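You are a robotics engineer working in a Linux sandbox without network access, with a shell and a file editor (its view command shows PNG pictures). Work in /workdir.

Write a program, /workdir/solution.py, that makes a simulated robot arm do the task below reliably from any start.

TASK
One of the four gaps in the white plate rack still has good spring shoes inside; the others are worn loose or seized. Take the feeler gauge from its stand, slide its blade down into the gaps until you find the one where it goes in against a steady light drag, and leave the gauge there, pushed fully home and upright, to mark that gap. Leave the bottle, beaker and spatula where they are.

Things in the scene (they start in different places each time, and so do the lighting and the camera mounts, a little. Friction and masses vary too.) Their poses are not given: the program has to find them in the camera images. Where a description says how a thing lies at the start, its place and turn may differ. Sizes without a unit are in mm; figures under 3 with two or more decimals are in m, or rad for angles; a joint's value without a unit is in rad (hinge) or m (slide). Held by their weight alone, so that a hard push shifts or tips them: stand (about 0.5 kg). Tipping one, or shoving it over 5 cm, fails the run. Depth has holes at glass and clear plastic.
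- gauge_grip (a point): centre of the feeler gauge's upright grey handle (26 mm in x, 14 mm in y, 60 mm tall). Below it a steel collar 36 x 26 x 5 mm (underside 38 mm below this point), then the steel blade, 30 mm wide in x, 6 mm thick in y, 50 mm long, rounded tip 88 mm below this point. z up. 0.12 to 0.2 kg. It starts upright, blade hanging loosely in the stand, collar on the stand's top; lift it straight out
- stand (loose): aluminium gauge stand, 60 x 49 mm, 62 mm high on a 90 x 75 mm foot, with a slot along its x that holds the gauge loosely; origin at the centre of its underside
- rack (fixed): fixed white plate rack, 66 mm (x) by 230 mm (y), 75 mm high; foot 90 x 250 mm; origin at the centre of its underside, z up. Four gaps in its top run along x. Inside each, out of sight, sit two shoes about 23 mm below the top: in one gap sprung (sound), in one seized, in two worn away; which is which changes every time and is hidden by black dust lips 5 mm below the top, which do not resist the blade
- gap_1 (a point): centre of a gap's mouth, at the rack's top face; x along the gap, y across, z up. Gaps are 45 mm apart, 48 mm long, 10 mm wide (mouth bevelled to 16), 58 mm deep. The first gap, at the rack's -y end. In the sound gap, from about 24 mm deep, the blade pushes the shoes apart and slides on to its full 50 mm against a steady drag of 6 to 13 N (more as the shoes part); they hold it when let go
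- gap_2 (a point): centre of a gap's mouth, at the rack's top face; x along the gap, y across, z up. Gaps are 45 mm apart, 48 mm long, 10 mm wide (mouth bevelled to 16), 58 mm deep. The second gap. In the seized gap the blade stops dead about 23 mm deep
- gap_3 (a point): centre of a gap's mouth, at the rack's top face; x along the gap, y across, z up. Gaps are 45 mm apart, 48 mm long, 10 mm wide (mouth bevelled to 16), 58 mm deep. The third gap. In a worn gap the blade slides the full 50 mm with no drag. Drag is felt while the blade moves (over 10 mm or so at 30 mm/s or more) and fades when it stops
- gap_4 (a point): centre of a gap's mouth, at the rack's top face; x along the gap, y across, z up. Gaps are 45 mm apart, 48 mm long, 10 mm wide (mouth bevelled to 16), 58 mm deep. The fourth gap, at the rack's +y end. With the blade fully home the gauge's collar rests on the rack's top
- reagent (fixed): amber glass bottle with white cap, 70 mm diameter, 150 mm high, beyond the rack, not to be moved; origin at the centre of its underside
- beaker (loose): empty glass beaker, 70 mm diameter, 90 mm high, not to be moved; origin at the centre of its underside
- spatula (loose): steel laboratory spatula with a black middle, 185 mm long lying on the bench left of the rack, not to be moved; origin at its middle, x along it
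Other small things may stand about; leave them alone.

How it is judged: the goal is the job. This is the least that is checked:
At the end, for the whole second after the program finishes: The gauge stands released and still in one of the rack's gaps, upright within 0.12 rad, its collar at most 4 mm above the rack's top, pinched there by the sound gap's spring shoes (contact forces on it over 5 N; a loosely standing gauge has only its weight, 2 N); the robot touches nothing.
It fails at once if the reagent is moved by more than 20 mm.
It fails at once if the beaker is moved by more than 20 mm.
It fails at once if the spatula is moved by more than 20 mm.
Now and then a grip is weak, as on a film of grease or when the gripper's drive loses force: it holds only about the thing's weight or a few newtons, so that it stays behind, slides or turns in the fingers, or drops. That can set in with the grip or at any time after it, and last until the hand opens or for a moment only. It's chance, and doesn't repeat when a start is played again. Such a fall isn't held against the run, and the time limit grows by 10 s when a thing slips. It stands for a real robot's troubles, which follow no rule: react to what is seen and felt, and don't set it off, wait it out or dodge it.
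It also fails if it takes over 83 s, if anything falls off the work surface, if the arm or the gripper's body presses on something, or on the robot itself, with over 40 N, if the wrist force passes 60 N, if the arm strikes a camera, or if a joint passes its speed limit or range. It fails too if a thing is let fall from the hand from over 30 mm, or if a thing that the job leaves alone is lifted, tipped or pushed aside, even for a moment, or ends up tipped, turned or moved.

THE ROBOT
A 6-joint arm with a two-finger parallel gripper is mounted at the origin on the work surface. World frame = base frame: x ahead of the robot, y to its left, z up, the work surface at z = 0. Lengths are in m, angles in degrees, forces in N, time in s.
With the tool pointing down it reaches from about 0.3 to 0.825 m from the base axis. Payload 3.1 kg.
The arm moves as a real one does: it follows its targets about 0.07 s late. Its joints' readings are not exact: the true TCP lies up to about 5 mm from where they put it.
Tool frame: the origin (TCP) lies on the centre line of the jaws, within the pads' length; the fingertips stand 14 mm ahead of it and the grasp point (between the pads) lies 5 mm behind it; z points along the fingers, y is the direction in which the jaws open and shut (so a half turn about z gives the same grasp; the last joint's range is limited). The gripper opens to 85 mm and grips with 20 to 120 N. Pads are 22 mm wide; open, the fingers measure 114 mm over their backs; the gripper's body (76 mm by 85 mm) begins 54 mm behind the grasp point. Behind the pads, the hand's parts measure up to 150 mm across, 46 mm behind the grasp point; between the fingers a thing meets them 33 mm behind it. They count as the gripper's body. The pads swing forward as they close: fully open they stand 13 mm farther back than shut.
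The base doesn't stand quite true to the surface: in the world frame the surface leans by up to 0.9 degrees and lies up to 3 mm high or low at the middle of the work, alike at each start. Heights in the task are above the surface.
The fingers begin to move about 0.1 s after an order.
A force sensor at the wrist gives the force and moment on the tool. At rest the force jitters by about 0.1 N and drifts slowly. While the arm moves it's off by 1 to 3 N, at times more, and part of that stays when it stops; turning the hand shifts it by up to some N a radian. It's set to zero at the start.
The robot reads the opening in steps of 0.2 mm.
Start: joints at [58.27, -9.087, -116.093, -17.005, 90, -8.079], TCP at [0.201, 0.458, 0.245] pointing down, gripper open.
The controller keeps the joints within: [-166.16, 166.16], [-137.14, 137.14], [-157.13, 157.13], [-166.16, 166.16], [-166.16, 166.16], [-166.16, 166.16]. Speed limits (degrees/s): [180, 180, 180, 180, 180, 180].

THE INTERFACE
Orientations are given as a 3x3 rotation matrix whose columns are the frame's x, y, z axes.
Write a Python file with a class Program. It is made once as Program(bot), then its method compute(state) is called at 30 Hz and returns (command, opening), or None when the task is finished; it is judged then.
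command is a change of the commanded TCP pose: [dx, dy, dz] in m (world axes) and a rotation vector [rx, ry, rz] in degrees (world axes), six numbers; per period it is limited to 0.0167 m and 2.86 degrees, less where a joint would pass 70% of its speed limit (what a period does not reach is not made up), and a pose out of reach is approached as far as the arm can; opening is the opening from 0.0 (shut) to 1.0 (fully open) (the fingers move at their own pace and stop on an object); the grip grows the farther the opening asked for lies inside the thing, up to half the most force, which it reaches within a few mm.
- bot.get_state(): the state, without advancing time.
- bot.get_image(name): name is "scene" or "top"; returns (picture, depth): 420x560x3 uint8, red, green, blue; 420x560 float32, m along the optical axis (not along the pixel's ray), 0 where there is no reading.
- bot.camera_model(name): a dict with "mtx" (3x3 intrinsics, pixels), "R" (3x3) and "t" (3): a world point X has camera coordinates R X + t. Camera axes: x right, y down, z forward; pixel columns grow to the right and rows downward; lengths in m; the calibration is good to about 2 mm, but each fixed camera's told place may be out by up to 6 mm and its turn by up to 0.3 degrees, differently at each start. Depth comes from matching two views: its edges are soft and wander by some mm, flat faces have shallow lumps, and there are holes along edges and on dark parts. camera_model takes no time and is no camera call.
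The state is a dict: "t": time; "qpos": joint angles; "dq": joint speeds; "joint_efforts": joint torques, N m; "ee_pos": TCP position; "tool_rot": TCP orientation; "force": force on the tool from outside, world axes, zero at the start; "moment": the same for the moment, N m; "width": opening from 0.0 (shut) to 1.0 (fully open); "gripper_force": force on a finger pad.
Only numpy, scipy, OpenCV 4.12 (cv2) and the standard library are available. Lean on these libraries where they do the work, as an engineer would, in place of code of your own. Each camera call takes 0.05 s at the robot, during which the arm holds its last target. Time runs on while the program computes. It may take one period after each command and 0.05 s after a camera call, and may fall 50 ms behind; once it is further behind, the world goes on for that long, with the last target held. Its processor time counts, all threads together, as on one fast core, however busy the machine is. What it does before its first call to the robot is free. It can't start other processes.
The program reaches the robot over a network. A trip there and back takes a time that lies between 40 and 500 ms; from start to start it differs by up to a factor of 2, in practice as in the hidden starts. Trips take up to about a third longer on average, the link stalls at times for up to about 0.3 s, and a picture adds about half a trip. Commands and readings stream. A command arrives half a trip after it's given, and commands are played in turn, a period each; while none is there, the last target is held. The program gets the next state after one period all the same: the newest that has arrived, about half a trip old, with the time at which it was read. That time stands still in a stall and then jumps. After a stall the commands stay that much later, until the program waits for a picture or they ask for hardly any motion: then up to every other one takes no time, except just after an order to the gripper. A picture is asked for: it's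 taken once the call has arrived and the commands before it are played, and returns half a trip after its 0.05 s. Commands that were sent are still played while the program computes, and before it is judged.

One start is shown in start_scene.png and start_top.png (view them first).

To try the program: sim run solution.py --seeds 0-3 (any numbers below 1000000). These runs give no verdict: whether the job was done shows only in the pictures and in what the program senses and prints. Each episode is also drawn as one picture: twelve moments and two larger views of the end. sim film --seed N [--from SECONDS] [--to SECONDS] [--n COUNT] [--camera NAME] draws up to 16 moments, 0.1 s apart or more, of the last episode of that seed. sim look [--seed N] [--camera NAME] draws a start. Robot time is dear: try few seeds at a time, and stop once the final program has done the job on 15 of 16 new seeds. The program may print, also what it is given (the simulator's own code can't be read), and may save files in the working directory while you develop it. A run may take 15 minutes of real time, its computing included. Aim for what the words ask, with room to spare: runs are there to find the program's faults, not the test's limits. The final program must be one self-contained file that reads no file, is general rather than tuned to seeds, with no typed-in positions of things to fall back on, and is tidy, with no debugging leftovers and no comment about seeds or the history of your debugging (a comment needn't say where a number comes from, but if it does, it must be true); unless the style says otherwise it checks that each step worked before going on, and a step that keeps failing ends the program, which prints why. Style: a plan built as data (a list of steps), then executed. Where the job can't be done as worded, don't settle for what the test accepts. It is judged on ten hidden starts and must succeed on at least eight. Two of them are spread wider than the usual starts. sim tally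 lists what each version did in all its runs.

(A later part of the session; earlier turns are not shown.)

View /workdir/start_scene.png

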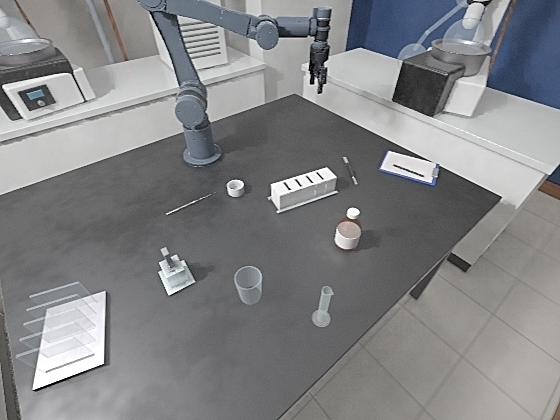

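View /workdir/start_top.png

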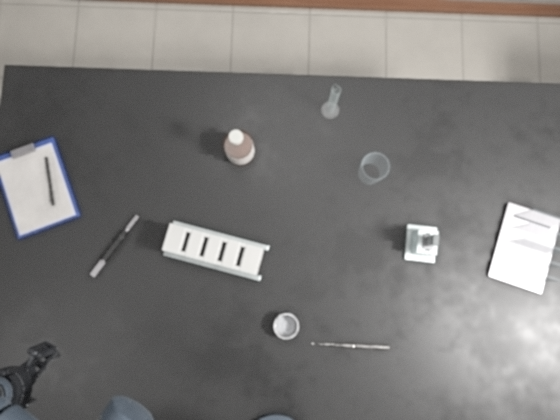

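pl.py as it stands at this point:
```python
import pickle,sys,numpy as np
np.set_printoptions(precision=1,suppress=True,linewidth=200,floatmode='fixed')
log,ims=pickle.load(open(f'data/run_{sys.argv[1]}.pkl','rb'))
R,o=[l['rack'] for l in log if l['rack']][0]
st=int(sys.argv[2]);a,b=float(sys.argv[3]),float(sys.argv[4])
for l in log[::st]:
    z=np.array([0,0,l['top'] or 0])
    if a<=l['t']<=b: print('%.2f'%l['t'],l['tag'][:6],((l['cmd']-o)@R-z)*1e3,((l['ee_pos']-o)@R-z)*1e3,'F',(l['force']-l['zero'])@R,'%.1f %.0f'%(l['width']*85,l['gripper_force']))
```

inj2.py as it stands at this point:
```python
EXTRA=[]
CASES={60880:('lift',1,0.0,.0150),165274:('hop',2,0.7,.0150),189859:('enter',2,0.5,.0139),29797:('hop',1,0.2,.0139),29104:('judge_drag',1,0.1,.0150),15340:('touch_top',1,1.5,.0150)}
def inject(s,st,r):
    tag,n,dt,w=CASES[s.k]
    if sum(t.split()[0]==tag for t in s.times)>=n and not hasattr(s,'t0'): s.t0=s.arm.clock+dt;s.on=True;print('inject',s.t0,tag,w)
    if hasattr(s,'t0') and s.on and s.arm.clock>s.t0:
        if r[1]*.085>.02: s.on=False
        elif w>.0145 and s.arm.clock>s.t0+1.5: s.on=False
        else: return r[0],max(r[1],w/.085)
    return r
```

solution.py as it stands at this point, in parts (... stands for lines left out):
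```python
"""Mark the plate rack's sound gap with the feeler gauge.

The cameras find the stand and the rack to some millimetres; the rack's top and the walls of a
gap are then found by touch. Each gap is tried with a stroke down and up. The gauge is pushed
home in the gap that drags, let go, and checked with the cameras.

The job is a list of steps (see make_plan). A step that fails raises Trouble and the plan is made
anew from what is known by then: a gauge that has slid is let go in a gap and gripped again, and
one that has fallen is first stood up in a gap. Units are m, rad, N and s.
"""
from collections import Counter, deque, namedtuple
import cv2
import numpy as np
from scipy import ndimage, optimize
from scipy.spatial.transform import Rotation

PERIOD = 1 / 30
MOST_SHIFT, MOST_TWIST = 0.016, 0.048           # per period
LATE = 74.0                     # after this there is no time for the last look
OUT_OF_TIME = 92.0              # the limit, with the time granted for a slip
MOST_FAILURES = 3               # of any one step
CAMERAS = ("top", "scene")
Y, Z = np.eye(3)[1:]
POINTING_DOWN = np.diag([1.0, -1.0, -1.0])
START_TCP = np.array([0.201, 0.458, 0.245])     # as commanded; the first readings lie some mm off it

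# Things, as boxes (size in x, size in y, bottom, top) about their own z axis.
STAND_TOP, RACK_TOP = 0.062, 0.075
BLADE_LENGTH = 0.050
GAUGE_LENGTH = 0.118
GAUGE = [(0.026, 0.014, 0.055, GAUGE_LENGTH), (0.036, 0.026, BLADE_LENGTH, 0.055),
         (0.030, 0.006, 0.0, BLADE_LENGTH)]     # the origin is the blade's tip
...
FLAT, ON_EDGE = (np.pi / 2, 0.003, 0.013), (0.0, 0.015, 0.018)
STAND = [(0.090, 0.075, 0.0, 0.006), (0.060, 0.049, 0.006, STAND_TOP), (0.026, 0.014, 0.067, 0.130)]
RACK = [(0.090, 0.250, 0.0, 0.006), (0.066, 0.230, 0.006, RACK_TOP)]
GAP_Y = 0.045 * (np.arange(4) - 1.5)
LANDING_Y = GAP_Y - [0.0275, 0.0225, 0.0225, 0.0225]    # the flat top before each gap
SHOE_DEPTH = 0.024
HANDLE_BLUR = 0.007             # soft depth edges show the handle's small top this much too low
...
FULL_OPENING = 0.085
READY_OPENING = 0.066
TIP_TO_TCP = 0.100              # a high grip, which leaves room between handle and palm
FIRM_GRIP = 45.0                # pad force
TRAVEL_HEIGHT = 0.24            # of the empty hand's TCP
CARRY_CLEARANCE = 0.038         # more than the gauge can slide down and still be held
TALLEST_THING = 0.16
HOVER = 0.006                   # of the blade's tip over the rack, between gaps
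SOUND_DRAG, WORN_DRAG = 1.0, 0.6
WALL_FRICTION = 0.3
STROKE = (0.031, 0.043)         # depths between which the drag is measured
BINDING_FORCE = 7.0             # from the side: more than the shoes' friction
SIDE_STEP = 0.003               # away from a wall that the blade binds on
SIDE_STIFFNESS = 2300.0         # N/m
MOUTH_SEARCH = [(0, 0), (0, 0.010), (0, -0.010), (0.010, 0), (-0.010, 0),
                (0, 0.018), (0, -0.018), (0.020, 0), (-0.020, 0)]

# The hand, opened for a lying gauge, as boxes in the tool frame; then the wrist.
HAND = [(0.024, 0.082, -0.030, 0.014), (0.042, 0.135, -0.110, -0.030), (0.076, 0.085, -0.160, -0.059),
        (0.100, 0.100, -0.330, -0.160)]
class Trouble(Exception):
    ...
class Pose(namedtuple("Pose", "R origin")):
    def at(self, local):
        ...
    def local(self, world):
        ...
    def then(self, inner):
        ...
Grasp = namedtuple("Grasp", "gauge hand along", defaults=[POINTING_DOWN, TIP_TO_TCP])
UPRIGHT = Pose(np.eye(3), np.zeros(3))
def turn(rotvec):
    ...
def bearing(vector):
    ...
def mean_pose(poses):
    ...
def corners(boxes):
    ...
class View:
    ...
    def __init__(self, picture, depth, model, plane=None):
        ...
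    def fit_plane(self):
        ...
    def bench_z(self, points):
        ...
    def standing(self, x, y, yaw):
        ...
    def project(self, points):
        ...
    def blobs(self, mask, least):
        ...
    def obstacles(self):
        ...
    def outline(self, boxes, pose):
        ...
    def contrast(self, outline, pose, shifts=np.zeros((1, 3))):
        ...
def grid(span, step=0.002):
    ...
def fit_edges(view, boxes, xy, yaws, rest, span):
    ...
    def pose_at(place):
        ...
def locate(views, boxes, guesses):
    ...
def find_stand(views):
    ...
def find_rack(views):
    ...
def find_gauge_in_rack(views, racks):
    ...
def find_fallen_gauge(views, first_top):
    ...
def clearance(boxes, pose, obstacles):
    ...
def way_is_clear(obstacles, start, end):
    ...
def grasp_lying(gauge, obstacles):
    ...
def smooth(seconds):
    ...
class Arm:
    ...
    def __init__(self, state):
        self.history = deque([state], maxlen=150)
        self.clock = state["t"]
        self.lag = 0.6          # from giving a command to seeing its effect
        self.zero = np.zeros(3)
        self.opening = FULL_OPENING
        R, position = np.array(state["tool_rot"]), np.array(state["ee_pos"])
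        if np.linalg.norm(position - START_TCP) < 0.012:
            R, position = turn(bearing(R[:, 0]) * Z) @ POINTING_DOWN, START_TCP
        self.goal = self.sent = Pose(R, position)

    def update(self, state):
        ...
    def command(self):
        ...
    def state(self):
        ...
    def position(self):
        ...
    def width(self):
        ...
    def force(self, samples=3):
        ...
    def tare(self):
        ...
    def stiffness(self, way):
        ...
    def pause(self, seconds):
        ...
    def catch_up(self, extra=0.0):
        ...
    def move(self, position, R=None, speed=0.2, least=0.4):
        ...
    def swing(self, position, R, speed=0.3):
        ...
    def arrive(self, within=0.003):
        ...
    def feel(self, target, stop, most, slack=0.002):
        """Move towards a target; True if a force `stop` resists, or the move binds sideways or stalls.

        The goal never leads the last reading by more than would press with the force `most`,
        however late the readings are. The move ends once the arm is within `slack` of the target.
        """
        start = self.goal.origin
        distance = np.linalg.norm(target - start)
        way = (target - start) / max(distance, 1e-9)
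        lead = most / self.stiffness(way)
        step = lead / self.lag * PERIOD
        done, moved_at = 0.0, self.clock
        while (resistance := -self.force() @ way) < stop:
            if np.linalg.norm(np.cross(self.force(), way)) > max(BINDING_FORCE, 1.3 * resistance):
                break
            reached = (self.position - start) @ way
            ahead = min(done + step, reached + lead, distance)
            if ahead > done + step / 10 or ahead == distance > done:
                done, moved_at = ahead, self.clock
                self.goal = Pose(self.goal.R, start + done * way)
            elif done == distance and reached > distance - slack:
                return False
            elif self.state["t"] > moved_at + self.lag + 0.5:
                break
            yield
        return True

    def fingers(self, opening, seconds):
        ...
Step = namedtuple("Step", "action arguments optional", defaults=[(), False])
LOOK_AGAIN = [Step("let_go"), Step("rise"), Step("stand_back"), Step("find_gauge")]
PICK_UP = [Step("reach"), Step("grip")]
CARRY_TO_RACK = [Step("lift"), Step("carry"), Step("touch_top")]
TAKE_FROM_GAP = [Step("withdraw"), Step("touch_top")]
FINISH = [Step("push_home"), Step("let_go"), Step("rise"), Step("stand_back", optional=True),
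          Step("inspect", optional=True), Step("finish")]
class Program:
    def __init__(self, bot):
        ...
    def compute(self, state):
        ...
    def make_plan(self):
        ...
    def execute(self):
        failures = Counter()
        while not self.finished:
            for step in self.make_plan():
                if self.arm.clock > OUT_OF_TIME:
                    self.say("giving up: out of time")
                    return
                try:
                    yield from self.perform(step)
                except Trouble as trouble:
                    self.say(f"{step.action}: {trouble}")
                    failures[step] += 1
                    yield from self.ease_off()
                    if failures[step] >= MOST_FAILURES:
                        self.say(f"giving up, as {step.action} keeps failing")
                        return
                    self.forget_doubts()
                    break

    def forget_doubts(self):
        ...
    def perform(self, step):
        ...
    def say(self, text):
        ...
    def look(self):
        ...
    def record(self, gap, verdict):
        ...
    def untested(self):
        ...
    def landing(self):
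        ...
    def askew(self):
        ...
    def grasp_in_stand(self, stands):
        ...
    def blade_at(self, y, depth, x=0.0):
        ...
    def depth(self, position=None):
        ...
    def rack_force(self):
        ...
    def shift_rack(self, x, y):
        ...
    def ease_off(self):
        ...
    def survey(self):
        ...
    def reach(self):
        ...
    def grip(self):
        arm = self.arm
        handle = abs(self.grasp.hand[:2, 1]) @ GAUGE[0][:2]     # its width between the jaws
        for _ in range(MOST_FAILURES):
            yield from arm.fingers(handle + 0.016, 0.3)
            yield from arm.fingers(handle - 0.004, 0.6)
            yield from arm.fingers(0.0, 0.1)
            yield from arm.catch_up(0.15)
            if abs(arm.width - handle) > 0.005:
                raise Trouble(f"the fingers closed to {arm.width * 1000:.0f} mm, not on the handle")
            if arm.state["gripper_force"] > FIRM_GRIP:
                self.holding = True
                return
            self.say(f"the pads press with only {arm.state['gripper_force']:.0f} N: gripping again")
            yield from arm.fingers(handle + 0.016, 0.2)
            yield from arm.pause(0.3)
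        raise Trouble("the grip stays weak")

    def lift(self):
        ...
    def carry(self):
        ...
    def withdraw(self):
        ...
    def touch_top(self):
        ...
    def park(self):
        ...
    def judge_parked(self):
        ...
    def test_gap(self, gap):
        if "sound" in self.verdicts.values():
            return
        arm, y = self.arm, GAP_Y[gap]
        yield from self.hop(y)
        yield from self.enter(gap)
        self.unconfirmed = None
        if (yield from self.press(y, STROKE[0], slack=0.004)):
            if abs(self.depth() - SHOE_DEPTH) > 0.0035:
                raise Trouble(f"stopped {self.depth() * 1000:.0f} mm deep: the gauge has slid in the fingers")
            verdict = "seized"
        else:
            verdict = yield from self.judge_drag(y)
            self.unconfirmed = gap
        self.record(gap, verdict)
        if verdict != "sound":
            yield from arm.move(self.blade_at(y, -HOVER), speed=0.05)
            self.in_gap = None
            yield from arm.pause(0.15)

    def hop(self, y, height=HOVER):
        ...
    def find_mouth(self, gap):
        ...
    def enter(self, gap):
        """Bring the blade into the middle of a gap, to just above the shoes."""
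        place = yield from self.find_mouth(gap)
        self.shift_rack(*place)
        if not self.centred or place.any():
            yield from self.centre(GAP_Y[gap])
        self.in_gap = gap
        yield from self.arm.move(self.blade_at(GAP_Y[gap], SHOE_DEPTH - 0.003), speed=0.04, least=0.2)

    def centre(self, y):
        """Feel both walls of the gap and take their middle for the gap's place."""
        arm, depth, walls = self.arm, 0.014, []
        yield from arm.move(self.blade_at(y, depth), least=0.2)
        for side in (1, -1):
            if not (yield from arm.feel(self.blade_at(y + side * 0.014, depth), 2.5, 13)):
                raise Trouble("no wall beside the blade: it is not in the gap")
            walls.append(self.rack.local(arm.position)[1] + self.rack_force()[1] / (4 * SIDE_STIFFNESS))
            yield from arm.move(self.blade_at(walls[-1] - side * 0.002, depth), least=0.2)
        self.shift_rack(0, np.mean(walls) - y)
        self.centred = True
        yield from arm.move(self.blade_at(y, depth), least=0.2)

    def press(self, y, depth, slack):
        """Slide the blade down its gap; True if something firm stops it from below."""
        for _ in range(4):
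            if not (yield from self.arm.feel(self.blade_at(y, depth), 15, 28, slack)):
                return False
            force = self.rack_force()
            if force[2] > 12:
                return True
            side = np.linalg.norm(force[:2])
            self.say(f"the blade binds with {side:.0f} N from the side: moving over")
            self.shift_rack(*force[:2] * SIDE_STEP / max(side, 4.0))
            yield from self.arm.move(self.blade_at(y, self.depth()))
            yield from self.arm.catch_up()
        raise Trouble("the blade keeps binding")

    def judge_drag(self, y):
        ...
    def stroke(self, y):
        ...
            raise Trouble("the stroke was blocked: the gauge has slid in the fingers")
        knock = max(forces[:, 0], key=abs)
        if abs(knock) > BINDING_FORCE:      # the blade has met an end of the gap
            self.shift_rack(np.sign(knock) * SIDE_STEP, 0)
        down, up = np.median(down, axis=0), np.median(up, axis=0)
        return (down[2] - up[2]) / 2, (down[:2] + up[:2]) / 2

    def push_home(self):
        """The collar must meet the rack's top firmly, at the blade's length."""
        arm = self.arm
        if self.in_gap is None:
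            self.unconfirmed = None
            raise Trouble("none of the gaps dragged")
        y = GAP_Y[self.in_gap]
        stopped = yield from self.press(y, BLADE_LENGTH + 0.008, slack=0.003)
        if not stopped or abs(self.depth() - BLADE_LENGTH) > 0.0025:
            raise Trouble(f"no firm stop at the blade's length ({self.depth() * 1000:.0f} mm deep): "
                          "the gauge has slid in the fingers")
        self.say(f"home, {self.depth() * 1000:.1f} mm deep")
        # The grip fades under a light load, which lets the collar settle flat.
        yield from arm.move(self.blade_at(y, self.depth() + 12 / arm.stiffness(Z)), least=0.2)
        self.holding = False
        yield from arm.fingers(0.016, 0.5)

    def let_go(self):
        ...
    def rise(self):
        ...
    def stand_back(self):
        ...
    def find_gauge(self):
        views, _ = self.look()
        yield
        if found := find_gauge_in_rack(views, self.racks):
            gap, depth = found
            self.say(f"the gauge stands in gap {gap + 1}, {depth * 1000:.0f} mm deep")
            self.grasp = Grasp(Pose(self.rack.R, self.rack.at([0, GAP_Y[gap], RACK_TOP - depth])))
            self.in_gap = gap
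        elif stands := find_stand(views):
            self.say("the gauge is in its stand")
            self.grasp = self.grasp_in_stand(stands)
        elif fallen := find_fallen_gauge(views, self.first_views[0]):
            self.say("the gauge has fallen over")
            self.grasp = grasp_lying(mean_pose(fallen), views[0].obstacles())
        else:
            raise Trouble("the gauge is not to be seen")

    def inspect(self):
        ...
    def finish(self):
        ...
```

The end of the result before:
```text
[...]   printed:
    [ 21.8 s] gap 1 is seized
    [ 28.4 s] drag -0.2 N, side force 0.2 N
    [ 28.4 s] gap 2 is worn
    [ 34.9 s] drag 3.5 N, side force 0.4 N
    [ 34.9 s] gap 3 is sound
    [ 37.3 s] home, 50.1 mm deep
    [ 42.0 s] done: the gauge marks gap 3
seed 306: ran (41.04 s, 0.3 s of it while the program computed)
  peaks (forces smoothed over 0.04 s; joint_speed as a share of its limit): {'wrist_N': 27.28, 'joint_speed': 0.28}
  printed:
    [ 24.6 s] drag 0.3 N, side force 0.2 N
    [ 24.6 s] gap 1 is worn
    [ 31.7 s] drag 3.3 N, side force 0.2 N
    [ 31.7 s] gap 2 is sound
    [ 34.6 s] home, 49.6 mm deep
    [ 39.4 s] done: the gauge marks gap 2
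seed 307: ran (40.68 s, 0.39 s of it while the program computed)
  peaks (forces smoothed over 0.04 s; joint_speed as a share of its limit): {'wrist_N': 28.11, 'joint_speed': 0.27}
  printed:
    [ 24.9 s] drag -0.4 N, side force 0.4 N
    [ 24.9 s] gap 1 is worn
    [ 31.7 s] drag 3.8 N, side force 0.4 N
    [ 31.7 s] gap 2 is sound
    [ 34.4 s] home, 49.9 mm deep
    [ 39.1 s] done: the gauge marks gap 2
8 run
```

```bash
cd /workdir; sed 's/MOST_FAILURES = 3 /MOST_FAILURES = 2 /; s/failures\[step\] >= MOST_FAILURES/True/' solution.py | cat - dev_tail.py inj0.py > dev.py; sim run dev.py --seeds 300 | tee o.txt; k=$(awk '$1=="key"{print $2;exit}' o.txt); python3 pl.py $k 7 6.5 50 | grep -v touch_; python3 - <<E
import pickle
from solution import *
log,ims=pickle.load(open('data/run_$k.pkl','rb'))
V=[View(*i[2:]) for i in ims[:2]]
for f in (find_stand,find_rack): print([(p.origin.round(4),np.degrees(bearing(p.R[:,0])).round(1),np.degrees(p.R[:2,2]).round(2)) for p in f(V)])
E
```

View /workdir/pics/film_65_300.png

```text
seed 300: ran (53.7 s, 0.17 s of it while the program computed)
  peaks (forces smoothed over 0.04 s; joint_speed as a share of its limit): {'wrist_N': 18.58, 'joint_speed': 0.29}
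  printed:
    [ 22.1 s] the blade binds with 9 N from the side: moving over
    [ 27.0 s] drag 1.1 N, side force 6.2 N
    [ 29.0 s] drag 1.3 N, side force 6.4 N
    [ 30.5 s] drag 0.4 N, side force 2.4 N
    [ 30.5 s] gap 1 is worn
    [ 37.9 s] drag 2.4 N, side force 3.0 N
    [ 37.9 s] gap 2 is sound
    [ 39.5 s] the blade binds with 6 N from the side: moving over
    [ 41.9 s] the blade binds with 6 N from the side: moving over
    [ 47.0 s] home, 49.7 mm deep
    [ 52.0 s] done: the gauge marks gap 2
    key 243864 lag 0.53 shift [-2.6  7.2  0. ] top 1.8 | survey 0.0, reach 1.0, grip 6.0, lift 7.7, carry 8.9, touch_top 10.5, hop 15.0, enter 16.4, centre 18.0, judge_drag 24.9, hop 31.3, enter 33.2, judge_drag 36.5, push_home 37.9, let_go 47.7, stand_back 49.6, inspect 50.8
seed 300 drawn, picture: /workdir/pics/film_66_300.png
1 run
6.50 grip [-136.2 -285.2  112.0] [-136.6 -285.3  112.3] F [ 0.2 -0.2 -0.2] 60.8 0
6.73 grip [-136.2 -285.2  112.0] [-136.6 -285.3  112.3] F [ 0.3 -0.3 -0.1] 32.9 0
6.97 grip [-136.2 -285.2  112.0] [-136.5 -285.0  112.3] F [ 0.4 -0.3 -0.1] 22.6 0
7.11 grip [-136.2 -285.2  112.0] [-136.3 -284.7  112.3] F [ 0.2  0.2 -0.4] 18.0 0
7.42 grip [-136.2 -285.2  112.0] [-135.6 -283.5  112.4] F [0.3 0.4 0.6] 12.9 59
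7.66 grip [-136.2 -285.2  112.0] [-135.5 -283.5  112.4] F [0.3 0.4 0.7] 12.9 59
7.90 lift [-136.2 -285.2  129.0] [-135.6 -283.5  112.4] F [0.3 0.3 0.6] 12.9 59
8.12 lift [-136.2 -285.2  168.6] [-135.5 -283.5  112.4] F [0.3 0.5 0.7] 12.9 59
8.35 lift [-136.2 -285.2  204.1] [-139.6 -281.7  121.0] F [ 0.3 -0.2 -1.6] 12.9 58
8.58 lift [-136.2 -285.2  213.0] [-138.7 -282.6  160.5] F [ 0.2 -0.5 -1.9] 12.9 58
8.82 lift [-136.2 -285.2  213.0] [-138.1 -283.3  198.4] F [ 0.8  0.9 -1.1] 12.9 58
9.00 carry [-129.5 -275.8  213.0] [-137.5 -284.0  209.8] F [-0.0 -0.2 -0.7] 12.9 58
9.28 carry [-100.4 -235.2  213.0] [-137.0 -284.8  212.1] F [ 0.3 -0.1 -1.2] 12.9 58
9.53 carry [ -59.0 -177.3  213.0] [-129.4 -275.7  216.0] F [-0.4 -1.4 -1.3] 12.9 58
9.77 carry [ -21.0 -124.4  213.0] [-100.0 -233.5  214.9] F [ 0.1  0.8 -2.3] 12.9 58
9.98 carry [ -1.1 -96.5 213.0] [ -64.5 -180.3  214.9] F [-0.3 -0.4 -0.5] 12.9 58
10.22 carry [  0.0 -95.0 213.0] [ -24.4 -126.4  215.7] F [-0.1 -1.6 -0.3] 12.9 58
15.12 hop [  0.0 -90.8   6.0] [ -0.9 -94.8   5.0] F [-0.8 -0.3 -0.7] 12.9 59
15.36 hop [  0.0 -83.6   6.0] [ -0.6 -94.8   6.0] F [-0.7  0.3 -0.7] 12.9 59
15.58 hop [  0.0 -76.3   6.0] [ -0.5 -92.7   6.2] F [-0.8 -0.5 -0.9] 12.9 59
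15.81 hop [  0.0 -69.0   6.0] [ -0.5 -84.4   6.3] F [-1.3  0.4 -0.1] 12.9 59
16.07 hop [ -0.0 -67.5   6.0] [ -0.5 -76.1   6.4] F [-0.3  0.1 -0.5] 12.9 59
16.21 hop [ -0.0 -67.5   6.0] [ -0.2 -71.9   7.0] F [-0.6  0.7 -0.6] 12.9 59
16.50 enter [ -0.0 -67.5   4.1] [ -0.3 -67.3   7.2] F [ 0.0 -0.3  0.2] 12.9 59
16.73 enter [ -0.0 -67.5   0.9] [ -0.5 -67.4   6.9] F [-0.2 -0.0 -0.2] 12.9 59
16.94 enter [ -0.0 -67.5  -0.4] [ -0.5 -67.4   7.0] F [0.2 0.2 0.1] 12.9 59
17.13 enter [ -0.0 -67.5  -1.2] [  1.0 -67.6   6.1] F [ 0.1 -0.6  0.3] 12.9 59
17.39 enter [  0.0 -67.5  -4.3] [  0.1 -67.5   1.0] F [ 0.1  0.0 -0.3] 12.9 59
17.68 enter [ -0.0 -67.5  -7.5] [ -0.2 -67.4  -0.7] F [ 0.1 -0.0  0.5] 12.9 59
17.92 enter [ -0.0 -67.5 -10.0] [ -0.3 -67.0  -3.6] F [0.0 0.2 0.6] 12.9 59
18.11 centre [ -0.0 -67.5 -13.7] [ -0.4 -66.4  -6.5] F [ 0.5 -0.2  0.1] 12.9 59
18.40 centre [ -0.0 -65.4 -14.0] [ -0.5 -66.3  -9.9] F [-0.4  0.1 -0.0] 12.9 59
18.54 centre [ -0.0 -62.9 -14.0] [ -0.1 -66.3 -10.6] F [-0.4  0.4  0.5] 12.9 59
18.82 centre [ -0.0 -60.4 -14.0] [ -0.6 -66.1 -13.9] F [0.1 0.9 0.0] 12.9 59
19.08 centre [  0.0 -59.4 -14.0] [ -0.6 -65.1 -13.9] F [-0.3 -0.3  0.1] 12.9 59
19.33 centre [  0.0 -57.4 -14.0] [ -0.9 -61.7 -14.3] F [-0.2 -0.2  0.0] 12.9 59
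19.55 centre [  0.0 -55.5 -14.0] [ -1.0 -61.2 -14.4] F [ 0.1 -0.9  0.1] 12.9 59
19.77 centre [  0.0 -59.1 -14.0] [ -1.0 -60.5 -14.4] F [-0.0 -6.2  0.7] 12.9 59
20.03 centre [  0.0 -64.5 -14.0] [ -1.0 -60.0 -14.3] F [ 0.3 -8.8  0.7] 12.9 59
20.16 centre [ -0.0 -65.7 -14.0] [ -1.0 -60.0 -14.3] F [ 0.2 -8.8  0.7] 12.9 59
20.43 centre [  0.0 -67.4 -14.0] [ -0.8 -61.7 -14.6] F [-0.6 -1.2  0.4] 12.9 59
20.67 centre [  0.0 -69.5 -14.0] [ -0.7 -63.9 -14.6] F [-0.4 -0.2 -0.4] 12.9 59
20.95 centre [ -0.0 -71.3 -14.0] [ -0.6 -66.1 -14.6] F [-0.2  0.2  0.0] 12.9 59
21.18 centre [  0.0 -72.4 -14.0] [ -0.5 -66.8 -14.7] F [-0.3  1.5  0.5] 12.9 59
21.42 centre [  0.0 -72.4 -14.0] [ -0.6 -66.3 -14.6] F [-0.2  1.5  0.3] 12.9 59
21.64 centre [ -0.0 -65.0 -14.0] [ -0.5 -67.4 -14.6] F [-0.6  8.5  1.4] 12.9 59
21.89 centre [ -0.0 -63.7 -14.0] [ -0.5 -67.4 -14.6] F [-0.7  8.5  1.3] 12.9 59
22.02 centre [ -0.0 -63.7 -20.9] [ -0.5 -67.4 -14.6] F [-0.7  8.5  1.4] 12.9 59
22.35 centre [ -0.2 -61.5 -16.2] [ -0.7 -65.8 -14.6] F [ 0.1 -0.2  0.1] 12.9 59
22.60 centre [ -0.2 -60.8 -14.6] [  1.1 -65.3 -15.9] F [-0.8 -0.3 -0.9] 12.9 59
22.80 centre [ -0.2 -60.8 -14.6] [  0.2 -65.4 -16.8] F [ 0.6 -0.8  0.4] 12.9 59
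23.02 centre [ -0.2 -60.8 -14.6] [ -2.2 -63.5 -18.5] F [-0.3 -0.1  0.4] 12.9 59
23.28 centre [ -0.2 -60.8 -17.4] [ -1.4 -61.7 -15.8] F [-0.1 -0.2 -0.1] 12.9 59
23.52 centre [ -0.2 -60.8 -20.7] [ -0.9 -61.6 -14.7] F [-0.1 -0.8 -0.4] 12.9 59
23.73 centre [ -0.2 -60.8 -22.0] [ -0.9 -61.5 -14.7] F [-0.8 -2.0 -0.8] 12.9 59
23.99 centre [ -0.2 -60.8 -22.3] [  1.6 -61.5 -14.9] F [-0.1 -2.5  0.6] 12.9 59
24.22 centre [ -0.2 -60.8 -25.5] [  0.1 -61.4 -20.2] F [ 0.5 -3.5  0.5] 12.9 59
24.43 centre [ -0.2 -60.8 -28.6] [ -0.3 -61.4 -21.2] F [-0.1 -3.8  1.0] 12.9 59
24.64 centre [ -0.2 -60.8 -30.9] [ -0.6 -61.4 -24.4] F [-0.3 -4.6  1.2] 12.9 59
24.84 judge_ [ -0.2 -60.8 -31.3] [ -0.6 -61.3 -27.2] F [ 0.2 -4.6  0.8] 12.9 59
25.16 judge_ [ -0.2 -60.8 -41.9] [ -0.6 -61.4 -30.3] F [-0.1 -4.9  1.2] 12.9 59
25.40 judge_ [ -0.2 -60.8 -42.8] [ -0.6 -61.4 -31.4] F [ 0.1 -5.1  0.9] 12.9 59
25.58 judge_ [ -0.2 -60.8 -32.8] [ -0.4 -61.4 -36.9] F [-0.2 -6.2  0.8] 12.9 59
25.79 judge_ [ -0.2 -60.8 -28.0] [ -0.8 -61.3 -43.0] F [-0.9 -6.3  1.0] 12.9 59
26.10 judge_ [ -0.2 -60.8 -28.0] [ -4.1 -61.3 -41.7] F [ 0.3 -7.4 -2.2] 12.9 59
26.27 judge_ [ -0.2 -60.8 -28.0] [ -4.1 -61.3 -36.7] F [-0.1 -6.9 -0.9] 12.9 59
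26.52 judge_ [ -0.2 -60.8 -28.0] [ -4.1 -61.3 -36.7] F [ 0.7 -6.9 -1.1] 12.9 59
26.69 judge_ [ -0.2 -60.8 -28.0] [ -4.1 -61.3 -36.7] F [ 0.7 -6.7 -1.0] 12.9 59
27.02 judge_ [ -0.3 -61.0 -29.9] [ -4.1 -61.3 -36.7] F [ 0.7 -6.9 -1.2] 12.9 59
27.19 judge_ [ -0.4 -62.5 -41.1] [ -4.1 -61.3 -36.7] F [ 0.7 -6.7 -1.2] 12.9 59
27.45 judge_ [ -0.4 -62.8 -43.0] [ -4.1 -61.3 -36.7] F [ 0.7 -6.8 -1.2] 12.9 59
27.73 judge_ [ -0.4 -62.8 -34.6] [ -0.8 -61.3 -38.4] F [ 0.3 -5.2  1.4] 12.9 59
27.95 judge_ [ -0.4 -62.8 -28.0] [ -1.0 -61.3 -42.9] F [-0.5 -6.2  1.1] 12.9 59
28.19 judge_ [ -0.4 -62.8 -28.0] [ -3.2 -61.3 -43.0] F [ 0.6 -6.8 -0.9] 12.9 59
28.44 judge_ [ -0.4 -62.8 -28.0] [ -4.3 -61.3 -36.6] F [ 0.1 -6.5 -1.4] 12.9 59
28.60 judge_ [ -0.4 -62.8 -28.0] [ -4.3 -61.3 -36.6] F [ 0.5 -6.6 -1.2] 12.9 59
28.88 judge_ [ -0.4 -62.8 -28.0] [ -4.3 -61.3 -36.6] F [ 0.5 -6.6 -1.2] 12.9 59
29.10 judge_ [ -0.4 -63.2 -31.2] [ -4.3 -61.3 -36.6] F [ 0.5 -6.5 -1.1] 12.9 59
29.36 judge_ [ -0.3 -64.6 -42.1] [ -4.3 -61.3 -36.6] F [ 0.5 -6.6 -1.1] 12.9 59
29.60 judge_ [ -0.3 -64.8 -42.8] [ -4.2 -61.3 -36.6] F [-1.7 -6.4 -1.3] 12.9 59
29.81 judge_ [ -0.3 -64.8 -32.8] [ -0.9 -61.5 -40.6] F [-0.4 -4.8  0.6] 12.9 59
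30.04 judge_ [ -0.3 -64.8 -28.0] [ -1.0 -61.9 -43.0] F [-0.4 -1.3  0.2] 12.9 59
30.31 judge_ [ -0.3 -64.8 -28.0] [ -3.7 -62.9 -40.0] F [-0.5  0.5 -0.7] 12.9 59
30.52 judge_ [ -0.3 -64.8 -27.8] [ -1.3 -64.0 -29.3] F [0.3 0.3 0.5] 12.9 59
30.76 judge_ [ -0.3 -65.1 -16.3] [ -1.0 -64.6 -28.3] F [0.1 0.1 0.2] 12.9 59
31.01 judge_ [ -0.3 -65.7   1.0] [ -1.1 -64.8 -27.0] F [-0.3  0.0 -0.5] 12.9 59
31.22 judge_ [ -0.3 -65.8   6.0] [ -0.8 -65.2 -15.0] F [-0.2 -0.1 -0.4] 12.9 59
31.45 hop [ -0.3 -60.6   6.0] [ -0.7 -65.6   0.6] F [ 0.3  0.1 -0.6] 12.9 59
31.67 hop [ -0.3 -53.3   6.0] [ -0.7 -65.9   6.5] F [ 0.0 -0.0 -0.2] 12.9 59
31.89 hop [ -0.3 -48.6   6.0] [ -0.7 -65.1   6.5] F [-0.1 -0.6 -0.1] 12.9 59
32.13 hop [ -0.3 -41.3   6.0] [ -0.5 -56.3   7.4] F [-0.3  0.3 -0.1] 12.9 59
32.30 hop [ -0.3 -34.2   6.0] [ -0.5 -50.4   8.0] F [-0.0  0.0  0.2] 12.9 59
32.62 hop [ -0.3 -26.9   6.0] [ -0.7 -41.3   7.5] F [-0.4 -0.5 -1.1] 12.9 59
32.81 hop [ -0.3 -20.8   6.0] [ -0.7 -35.8   6.7] F [-0.3  0.2  0.3] 12.9 59
33.10 hop [ -0.3 -20.8   6.0] [ -0.6 -26.7   6.4] F [ 0.1 -0.0  0.2] 12.9 59
33.33 enter [ -0.3 -20.8   3.2] [ -0.8 -20.4   6.3] F [-0.3  0.3 -0.2] 12.9 59
33.57 enter [ -0.3 -20.8  -0.1] [ -0.8 -20.7   6.3] F [-0.7  0.4 -0.1] 12.9 59
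33.74 enter [ -0.3 -20.8  -2.9] [ -0.7 -20.9   4.5] F [-0.2  0.0 -0.4] 12.9 59
34.02 enter [ -0.3 -20.8  -4.4] [  0.5 -20.8   2.3] F [-0.3  0.1  0.3] 12.9 59
34.21 enter [ -0.3 -20.8  -7.6] [ -0.3 -20.7  -1.4] F [-0.6 -0.2  0.1] 12.9 59
34.49 enter [ -0.3 -20.8 -10.0] [ -0.5 -20.7  -2.6] F [-0.1 -0.0  0.2] 12.9 59
34.73 enter [ -0.3 -20.8 -13.4] [ -0.7 -20.6  -6.3] F [-0.4 -0.3 -0.3] 12.9 59
34.97 enter [ -0.3 -20.8 -21.0] [ -0.8 -20.6  -9.6] F [-0.9  0.1  0.1] 12.9 59
35.17 enter [ -0.3 -20.8 -21.0] [ -0.3 -20.6 -11.3] F [ 0.3 -0.8  1.0] 12.9 59
35.37 enter [ -0.3 -20.8 -23.8] [ -1.3 -20.2 -21.3] F [-0.4  0.5 -0.2] 12.9 59
35.67 enter [ -0.3 -20.8 -27.1] [ -0.9 -20.2 -21.1] F [-0.6  0.0 -0.2] 12.9 59
35.82 enter [ -0.3 -20.8 -28.5] [ -0.9 -20.3 -21.1] F [-0.3 -0.1 -0.2] 12.9 59
36.11 enter [ -0.3 -20.8 -30.4] [ -0.7 -19.6 -23.5] F [-0.4  0.4  0.2] 12.9 59
36.37 enter [ -0.3 -20.8 -31.0] [  0.0 -19.4 -25.9] F [-1.4  0.6  5.9] 12.9 60
36.58 judge_ [ -0.3 -20.8 -37.0] [ -0.6 -19.6 -28.9] F [1.2 1.4 3.1] 12.9 60
36.80 judge_ [ -0.3 -20.8 -43.0] [ -1.0 -19.6 -30.9] F [0.3 0.9 2.4] 12.9 60
37.06 judge_ [ -0.3 -20.8 -38.2] [ -0.9 -19.5 -38.2] F [-0.2  1.6  2.4] 12.9 60
37.29 judge_ [ -0.3 -20.8 -28.2] [ -1.2 -19.5 -43.3] F [-1.3  2.0  2.3] 12.9 60
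37.52 judge_ [ -0.3 -20.8 -28.0] [ -3.1 -19.8 -43.4] F [ 1.8  4.0 -0.9] 12.9 59
37.76 judge_ [ -0.3 -20.8 -28.0] [ -2.4 -20.1 -31.4] F [-1.4  4.3 -1.5] 12.9 59
37.99 push_h [ -0.3 -20.8 -30.3] [ -1.5 -20.2 -29.0] F [-1.8  5.2 -2.1] 12.9 59
38.23 push_h [ -0.3 -20.8 -33.6] [ -1.5 -20.2 -29.0] F [-1.8  5.1 -2.1] 12.9 59
38.42 push_h [ -0.3 -20.8 -36.4] [ -1.5 -20.2 -29.0] F [-1.8  5.3 -2.2] 12.9 59
38.67 push_h [ -0.3 -20.8 -36.4] [ -0.1 -20.2 -27.6] F [-1.9  5.2 -1.0] 12.9 59
38.93 push_h [ -0.3 -20.8 -36.4] [  1.7 -20.3 -27.9] F [-2.2  5.2  1.1] 12.9 59
39.08 push_h [ -0.3 -20.8 -36.4] [  1.9 -20.2 -28.1] F [-2.3  5.2  1.0] 12.9 59
39.34 push_h [ -0.3 -20.8 -36.4] [  1.9 -20.2 -28.1] F [-2.4  5.2  1.0] 12.9 59
39.60 push_h [ -0.8 -19.8 -33.3] [  1.9 -20.2 -28.1] F [-2.4  5.1  1.0] 12.9 59
39.86 push_h [ -1.5 -18.1 -28.1] [  1.9 -20.2 -28.1] F [-2.4  5.2  1.0] 12.9 59
40.10 push_h [ -1.5 -18.1 -28.1] [  1.6 -20.3 -28.1] F [0.3 5.7 0.2] 12.9 59
40.32 push_h [ -1.5 -18.1 -28.1] [ -0.3 -20.2 -26.2] F [ 0.7  5.5 -0.3] 12.9 59
40.53 push_h [ -1.5 -18.1 -30.0] [ -0.4 -20.2 -26.2] F [ 1.0  5.5 -0.2] 12.9 59
40.78 push_h [ -1.5 -18.1 -33.2] [ -0.4 -20.2 -26.2] F [ 1.1  5.4 -0.3] 12.9 59
41.02 push_h [ -1.5 -18.1 -33.6] [ -0.4 -20.2 -26.2] F [ 1.2  5.5 -0.3] 12.9 59
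41.23 push_h [ -1.5 -18.1 -33.6] [  0.7 -20.1 -25.2] F [-2.0  6.2  1.0] 12.9 60
41.49 push_h [ -1.5 -18.1 -33.6] [  1.1 -20.1 -25.1] F [-2.3  6.1  1.5] 12.9 60
41.73 push_h [ -1.5 -18.1 -33.6] [  1.1 -20.1 -25.1] F [-2.3  6.1  1.4] 12.9 60
41.94 push_h [ -1.7 -17.7 -32.4] [  1.1 -20.1 -25.1] F [-2.3  6.1  1.4] 12.9 60
42.19 push_h [ -2.5 -15.5 -25.7] [  1.1 -20.1 -25.1] F [-2.2  6.0  1.4] 12.9 60
42.41 push_h [ -2.6 -15.3 -25.1] [  1.1 -20.1 -25.1] F [-2.3  6.1  1.5] 12.9 60
42.63 push_h [ -2.6 -15.3 -25.1] [ -1.5 -19.1 -24.3] F [-0.0  1.2  0.3] 12.9 60
42.88 push_h [ -2.6 -15.3 -26.1] [ -2.2 -18.7 -24.3] F [-0.2  0.3  0.6] 12.9 60
43.02 push_h [ -2.6 -15.3 -29.3] [ -2.2 -18.8 -24.3] F [-0.0  0.3  0.6] 12.9 60
43.33 push_h [ -2.6 -15.3 -31.7] [ -2.3 -18.4 -24.3] F [ 0.2 -0.1  0.8] 12.9 60
43.56 push_h [ -2.6 -15.3 -31.9] [ -2.3 -17.9 -24.5] F [-1.5 -4.1  2.9] 12.9 60
43.83 push_h [ -2.6 -15.3 -34.3] [ -2.4 -17.4 -28.8] F [ 0.7 -5.1  2.0] 12.9 60
44.07 push_h [ -2.6 -15.3 -36.8] [ -2.5 -17.4 -29.5] F [-0.4 -5.2  2.2] 12.9 60
44.29 push_h [ -2.6 -15.3 -39.4] [ -2.5 -17.4 -32.3] F [-0.5 -5.4  1.9] 12.9 60
44.37 push_h [ -2.6 -15.3 -40.8] [ -2.5 -17.4 -33.4] F [-0.3 -5.4  2.3] 12.9 60
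44.77 push_h [ -2.6 -15.3 -43.0] [ -2.6 -17.4 -35.6] F [-0.1 -5.8  1.7] 12.9 60
45.00 push_h [ -2.6 -15.3 -43.5] [ -2.5 -17.4 -38.0] F [-0.6 -5.9  1.8] 12.9 60
45.22 push_h [ -2.6 -15.3 -46.8] [ -2.5 -17.4 -39.5] F [-0.7 -6.0  2.0] 12.9 60
45.43 push_h [ -2.6 -15.3 -48.4] [ -2.5 -17.4 -41.0] F [-0.9 -6.0  2.2] 12.9 60
45.70 push_h [ -2.6 -15.3 -50.8] [ -2.5 -17.4 -43.4] F [-0.2 -5.7  1.6] 12.9 60
45.83 push_h [ -2.6 -15.3 -52.7] [ -2.6 -17.4 -45.3] F [ 0.0 -6.4  2.1] 12.9 60
46.04 push_h [ -2.6 -15.3 -54.4] [ -2.5 -17.5 -47.0] F [-0.8 -6.7  1.6] 12.9 60
46.38 push_h [ -2.6 -15.3 -55.8] [ -2.6 -17.5 -49.5] F [-0.1 -6.7  1.5] 12.9 60
46.62 push_h [ -2.6 -15.3 -57.0] [ -2.1 -17.5 -49.6] F [-4.0 -7.5  7.4] 12.9 60
46.83 push_h [ -2.6 -15.3 -57.0] [ -1.3 -17.5 -49.6] F [-4.0 -7.5 10.1] 12.9 61
47.08 push_h [ -2.6 -15.3 -55.0] [  0.2 -17.5 -49.7] F [-5.0 -7.7 17.1] 12.9 62
47.34 push_h [ -2.6 -15.3 -52.9] [  0.2 -17.5 -49.7] F [-5.1 -7.8 17.2] 12.9 62
47.55 push_h [ -2.6 -15.3 -52.9] [  0.2 -17.5 -49.7] F [-3.7 -7.9 17.0] 12.9 62
47.81 let_go [ -2.6 -15.3 -52.9] [ -0.1 -17.5 -49.7] F [ 3.0 -7.4 14.8] 12.9 62
47.98 let_go [ -2.6 -15.3 -52.9] [ -0.1 -17.5 -49.7] F [ 2.9 -7.6 14.8] 12.9 62
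48.19 let_go [ -2.6 -15.3 -52.9] [ -0.3 -17.0 -50.0] F [ 3.3 -5.8  6.7] 14.3 1
48.44 let_go [ -2.6 -15.3 -52.9] [ -2.7 -14.3 -52.5] F [-0.2 -0.1  2.3] 39.0 0
48.67 let_go [ -2.6 -15.3 -52.9] [ -3.2 -14.2 -53.3] F [-0.2 -0.1  1.2] 65.7 0
48.97 let_go [ -2.5 -15.5 -31.4] [ -3.3 -14.4 -53.3] F [-0.3  0.2  1.4] 66.1 0
49.20 let_go [ -2.3 -16.0  17.6] [ -3.4 -14.6 -53.4] F [-0.1  0.4  1.2] 66.1 0
49.43 let_go [ -2.1 -16.5  58.5] [ -6.5 -14.8 -37.9] F [-0.3  0.5 -0.1] 66.1 0
49.67 stand_ [ -5.4 -11.4  65.9] [ -5.3 -15.3  11.2] F [-0.8 -1.4  0.1] 66.1 0
49.89 stand_ [-39.2  35.4  66.5] [ -4.4 -15.8  53.5] F [-0.2 -0.1  1.5] 66.1 0
[(array([ 0.4277, -0.2781, -0.0006]), np.float64(-12.8), array([-0.32,  0.8 ])), (array([ 0.431 , -0.278 ,  0.0042]), np.float64(-13.0), array([0.03, 0.54]))]
[(array([ 0.6114, -0.0199, -0.0031]), np.float64(-9.8), array([-0.32,  0.8 ])), (array([ 0.6132, -0.0208,  0.0017]), np.float64(-9.9), array([0.03, 0.54]))]
```

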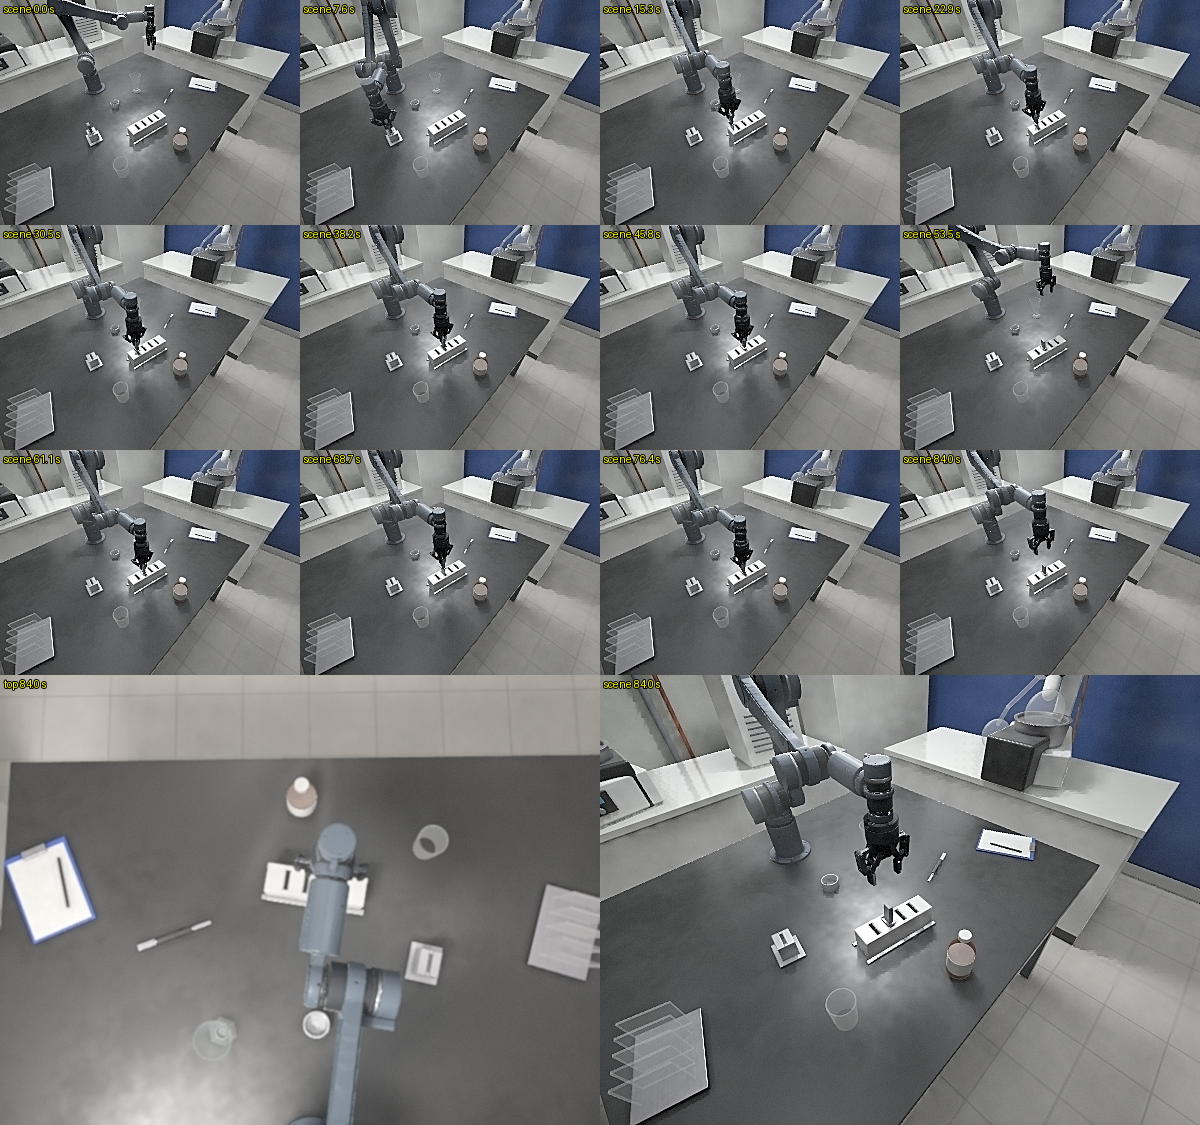

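```bash
cd /workdir; python3 - <<'E'
import pickle,glob,numpy as np,itertools
for f in sorted(glob.glob('data/run_*')):
    log,_=pickle.load(open(f,'rb'));out=[]
    for tag,g in itertools.groupby(log,lambda l:l['tag']):
        if tag!='judge_drag':continue
        g=list(g)[:42];R,o=g[0]['rack']
        d=np.array([g[0]['top']-((l['ee_pos']-o)@R)[2] for l in g]);F=np.array([(l['force']-l['zero'])@R for l in g])
        i=d.argmax();m=(d[:i]>.032)&(d[:i]<.042)
        if m.any(): x=np.median(F[:i][m],0);out.append('%.1f(%.1f,n%d)'%(x[2],np.hypot(*x[:2]),m.sum()))
    print(f[9:-4],*out)
E
```

```text
112085 0.0(0.3,n5) 0.3(0.8,n5) 4.1(0.8,n5)
150520 3.4(0.6,n7)
15340 -2.1(0.9,n6) 0.8(0.6,n6) 3.3(1.6,n6)
160854 -0.3(0.1,n4) 3.7(0.5,n7)
165274 3.2(0.4,n5)
166526 0.2(0.1,n7) 3.7(0.4,n6)
167954 3.8(0.6,n7)
189859 -0.9(0.5,n7) 3.2(0.2,n10) 3.8(0.2,n9)
192872 0.1(0.7,n7) 4.3(0.4,n8)
204463 -0.3(1.1,n5) 0.3(0.3,n4) 2.9(1.7,n6)
216365
243864 0.8(6.0,n8) 2.4(0.9,n5)
280072 0.9(0.2,n9) 3.4(0.3,n7)
29104 2.1(0.8,n3) 2.5(0.1,n11)
29797 -0.2(0.4,n8) 3.5(1.4,n6)
30123 0.1(0.5,n6) -0.2(0.3,n7) 3.3(0.0,n6)
60880 0.2(0.0,n6) 0.2(0.4,n7) 3.5(0.8,n7)
66143 3.2(0.6,n6)
93000 0.6(0.3,n6) 3.9(0.7,n5)
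99537 -0.5(0.6,n6) 1.0(0.6,n6) 4.1(0.6,n8)
```

```bash
cd /workdir; python3 - <<'E'
import pickle,glob,numpy as np,itertools
for f in sorted(glob.glob('data/run_*')):
    log,_=pickle.load(open(f,'rb'));out=[]
    for j in range(1,len(log)):
        if not(log[j]['tag']=='judge_drag' and log[j-1]['tag']!='judge_drag'):continue
        R,o=log[j]['rack'];top=log[j]['top']
        D=lambda g:np.array([top-((l['ee_pos']-o)@R)[2] for l in g]);FF=lambda g:np.array([l['force']@R for l in g])
        h=log[j-75:j];d=D(h);b=np.median(FF(h)[(d>-.01)&(d<.021)],0)
        g=log[j:j+42];d=D(g);F=FF(g)-b
        i=d.argmax();m=(d[:i]>.032)&(d[:i]<.042)
        if m.any(): x=np.median(F[:i][m],0);out.append('%.1f(%.1f)'%(x[2],np.hypot(*x[:2])))
    print(f[9:-4],*out)
E
```

```text
112085 0.1(0.7) 0.3(0.9) 4.3(0.7)
150520 3.3(0.2)
15340 -0.0(0.5) 0.5(0.3) 3.2(1.3)
160854 -0.3(0.3) 3.6(0.4)
165274 2.9(1.0)
166526 -0.2(0.2) 3.4(0.5)
167954 3.6(0.8)
189859 -1.0(0.5) 3.2(0.3) 3.5(0.2)
192872 -0.3(1.0) 4.1(0.2)
204463 -0.1(0.6) 0.1(0.3) 2.8(1.8)
216365
243864 0.8(5.2) 2.4(1.0)
280072 0.7(0.3) 3.1(0.1)
29104 2.0(0.5) 2.1(0.1)
29797 -0.1(0.3) 3.5(1.1)
30123 0.3(1.2) -0.5(0.3) 3.3(0.1)
60880 0.3(1.5) -0.1(0.4) 3.3(0.7)
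66143 3.4(0.1)
93000 0.7(0.9) 3.5(0.3)
99537 -0.5(0.3) 0.5(0.4) 4.0(0.5)
```

```bash
cd /workdir; cp solution.py sol_v2.txt; python3 - <<'E'
s=open('solution.py').read()
def rep(a,b):
    global s
    assert s.count(a)==1,a
    s=s.replace(a,b)
def between(a,b,new):
    global s
    i=s.index(a);j=s.index(b,i)
    s=s[:i]+new+s[j:]
rep('True if a force `stop` resists, or the move binds sideways or stalls.','True if a force `stop` resists on the way or the arm stalls.')
rep('''        while (resistance := -self.force() @ way) < stop:
            if np.linalg.norm(np.cross(self.force(), way)) > max(BINDING_FORCE, 1.3 * resistance):
                break
''','''        while -self.force() @ way < stop:
''')
rep("Each gap is tried with a stroke down and up. The gauge is pushed\nhome in the gap that drags, let go, and checked with the cameras.",
    "Each gap is tried with a steady stroke down. The gauge is pushed\nhome in the gap that drags, let go, and checked with the cameras.")
rep('''SOUND_DRAG, WORN_DRAG = 1.0, 0.6
WALL_FRICTION = 0.3
''','''LEAST_DRAG = 1.4                # of sound shoes
LEAST_BUMP = 2.5                # as the blade parts them
WALL_FRICTION = 0.2
''')
rep('''BINDING_FORCE = 7.0             # from the side: more than the shoes' friction
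SIDE_STEP = 0.003               # away from a wall that the blade binds on
''','')
rep("maxlen=150","maxlen=300")
between("        if (yield from self.press(y, STROKE[0]","    def hop(",'''        for _ in range(MOST_FAILURES):
            if verdict := (yield from self.probe(y)):
                break
            yield from self.centre_again(y)
        else:
            raise Trouble(f"gap {gap + 1} gives no clear reading")
        self.record(gap, verdict)
        if verdict == "worn":
            self.unconfirmed = gap
        if verdict != "sound":
            yield from arm.move(self.blade_at(y, -HOVER), speed=0.05)
            yield from arm.pause(0.15)
            yield from arm.arrive(0.022)
            self.in_gap = None

''')
between("    def press(self","    def push_home",'''    def centre_again(self, y):
        """Back out of the shoes, away from an end of the gap if it presses, and feel the walls anew."""
        self.say("the blade rubs or binds: centring it again")
        along = self.rack_force()[0]
        if abs(along) > 4:
            self.shift_rack(0.003 * np.sign(along), 0)
        yield from self.arm.move(self.blade_at(y, WALL_DEPTH), speed=0.04)
        yield from self.arm.catch_up(0.2)
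        yield from self.centre(y)

    def press(self, y, depth, slack):
        """Slide the blade down its gap; returns "free", "stopped" (from below) or "binding"."""
        if not (yield from self.arm.feel(self.blade_at(y, depth), 15, 28, slack)):
            return "free"
        return "stopped" if self.rack_force()[2] > 12 else "binding"

    def probe(self, y):
        """Try the shoes of the gap that the blade is in; returns the verdict, or None if unclear."""
        arm = self.arm
        yield from arm.move(self.blade_at(y, SHOE_DEPTH - 0.003), speed=0.04, least=0.2)
        began = arm.state["t"]
        outcome = yield from self.press(y, STROKE[0], slack=0.004)
        if outcome == "binding":
            return None
        if outcome == "stopped":
            if abs(self.depth() - SHOE_DEPTH) > 0.0035:
                raise Trouble(f"stopped {self.depth() * 1000:.0f} mm deep: the gauge has slid in the fingers")
            return "seized"
        yield from arm.move(self.blade_at(y, STROKE[1]), speed=0.035, least=0.3)
        yield from arm.arrive(0.002)
        return self.judge_drag(began)

    def judge_drag(self, began):
        """Tell the shoes' drag from none, and from the rub of a wall, by the readings of the last stroke."""
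        states = self.arm.history
        depths = np.array([self.depth(s["ee_pos"]) for s in states])
        forces = ndimage.median_filter(np.array([s["force"] for s in states]) @ self.rack.R, (3, 1))
        forces -= np.median(forces[depths < SHOE_DEPTH - 0.003][-40:], axis=0)
        among_shoes = (np.array([s["t"] for s in states]) > began) & (depths > SHOE_DEPTH - 0.002)
        sliding = among_shoes & (depths > STROKE[0] + 0.001)
        if not sliding.any() or forces[sliding, 2].max() > 22:
            raise Trouble("the stroke was blocked: the gauge has slid in the fingers")
        steady = np.median(forces[sliding], axis=0)
        side = np.linalg.norm(steady[:2])
        drag, bump = np.array([steady[2], forces[among_shoes, 2].max()]) - WALL_FRICTION * side
        self.say(f"drag {drag:.1f} N, at most {bump:.1f} N, side force {side:.1f} N")
        if (drag > LEAST_DRAG) != (bump > LEAST_BUMP):
            return None
        if drag > LEAST_DRAG:
            return "sound"
        self.shift_rack(*np.clip(steady[:2] / (2 * SIDE_STIFFNESS), -0.001, 0.001))
        return "worn"

''')
rep('''        self.in_gap = gap
        yield from self.arm.move(self.blade_at(GAP_Y[gap], SHOE_DEPTH - 0.003), speed=0.04, least=0.2)
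''','''        self.in_gap = gap
''')
rep('"""Bring the blade into the middle of a gap, to just above the shoes."""','"""Bring the blade into the middle of a gap."""')
between("        arm, depth, walls =","    def centre_again",'''        arm, walls = self.arm, []
        yield from arm.move(self.blade_at(y, WALL_DEPTH), least=0.2)
        for side in (1, -1):
            if not (yield from arm.feel(self.blade_at(y + side * 0.014, WALL_DEPTH), 2.5, 13)):
                raise Trouble("no wall beside the blade: it is not in the gap")
            walls.append(self.rack.local(arm.position)[1] + self.rack_force()[1] / (4 * SIDE_STIFFNESS))
            yield from arm.move(self.blade_at(walls[-1] - side * 0.002, WALL_DEPTH), least=0.2)
        self.shift_rack(0, np.mean(walls) - y)
        self.centred = True
        yield from arm.move(self.blade_at(y, WALL_DEPTH), least=0.2)
        yield from arm.catch_up()

''')
rep('''STROKE =''','''WALL_DEPTH = 0.014              # where a gap's walls are felt
STROKE =''')
rep('''        stopped = yield from self.press(y, BLADE_LENGTH + 0.008, slack=0.003)
        if not stopped or''','''        for _ in range(MOST_FAILURES):
            outcome = yield from self.press(y, BLADE_LENGTH + 0.008, slack=0.003)
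            if outcome != "binding":
                break
            yield from self.centre_again(y)
        if outcome != "stopped" or''')
open('solution.py','w').write(s)
E
sed -i "s/ judge_drag / probe /" dev_tail.py; sed -i "s/('judge_drag',1,0.1/('probe',2,1.9/" inj2.py; sim run solution.py --seeds 100,204,300 | grep -v drawn
```

```text
seed 100: ran (40.11 s, 0.18 s of it while the program computed)
  peaks (forces smoothed over 0.04 s; joint_speed as a share of its limit): {'wrist_N': 46.21, 'joint_speed': 0.38}
  printed:
    [ 22.7 s] drag 0.7 N, at most 1.1 N, side force 0.2 N
    [ 22.7 s] gap 1 is worn
    [ 28.0 s] drag 0.3 N, at most 0.8 N, side force 0.1 N
    [ 28.0 s] gap 2 is worn
    [ 33.3 s] drag 4.0 N, at most 5.6 N, side force 0.5 N
    [ 33.3 s] gap 3 is sound
    [ 34.1 s] home, 49.6 mm deep
    [ 38.5 s] done: the gauge marks gap 3
seed 204: ran (40.04 s, 0.18 s of it while the program computed)
  peaks (forces smoothed over 0.04 s; joint_speed as a share of its limit): {'wrist_N': 49.02, 'joint_speed': 0.47}
  printed:
    [  7.6 s] the pads press with only 11 N: gripping again
    [ 23.4 s] gap 1 is seized
    [ 28.3 s] drag -0.0 N, at most 1.0 N, side force 0.7 N
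    [ 28.3 s] gap 2 is worn
    [ 33.6 s] drag 3.8 N, at most 5.5 N, side force 0.1 N
    [ 33.6 s] gap 3 is sound
    [ 34.4 s] home, 49.7 mm deep
    [ 38.5 s] done: the gauge marks gap 3
seed 300: ran (39.79 s, 0.3 s of it while the program computed)
  peaks (forces smoothed over 0.04 s; joint_speed as a share of its limit): {'wrist_N': 25.71, 'joint_speed': 0.29}
  printed:
    [ 24.9 s] drag -0.5 N, at most 0.6 N, side force 0.4 N
    [ 24.9 s] gap 1 is worn
    [ 31.6 s] drag 3.1 N, at most 5.9 N, side force 0.8 N
    [ 31.6 s] gap 2 is sound
    [ 33.0 s] home, 49.8 mm deep
    [ 38.1 s] done: the gauge marks gap 2
3 run
```

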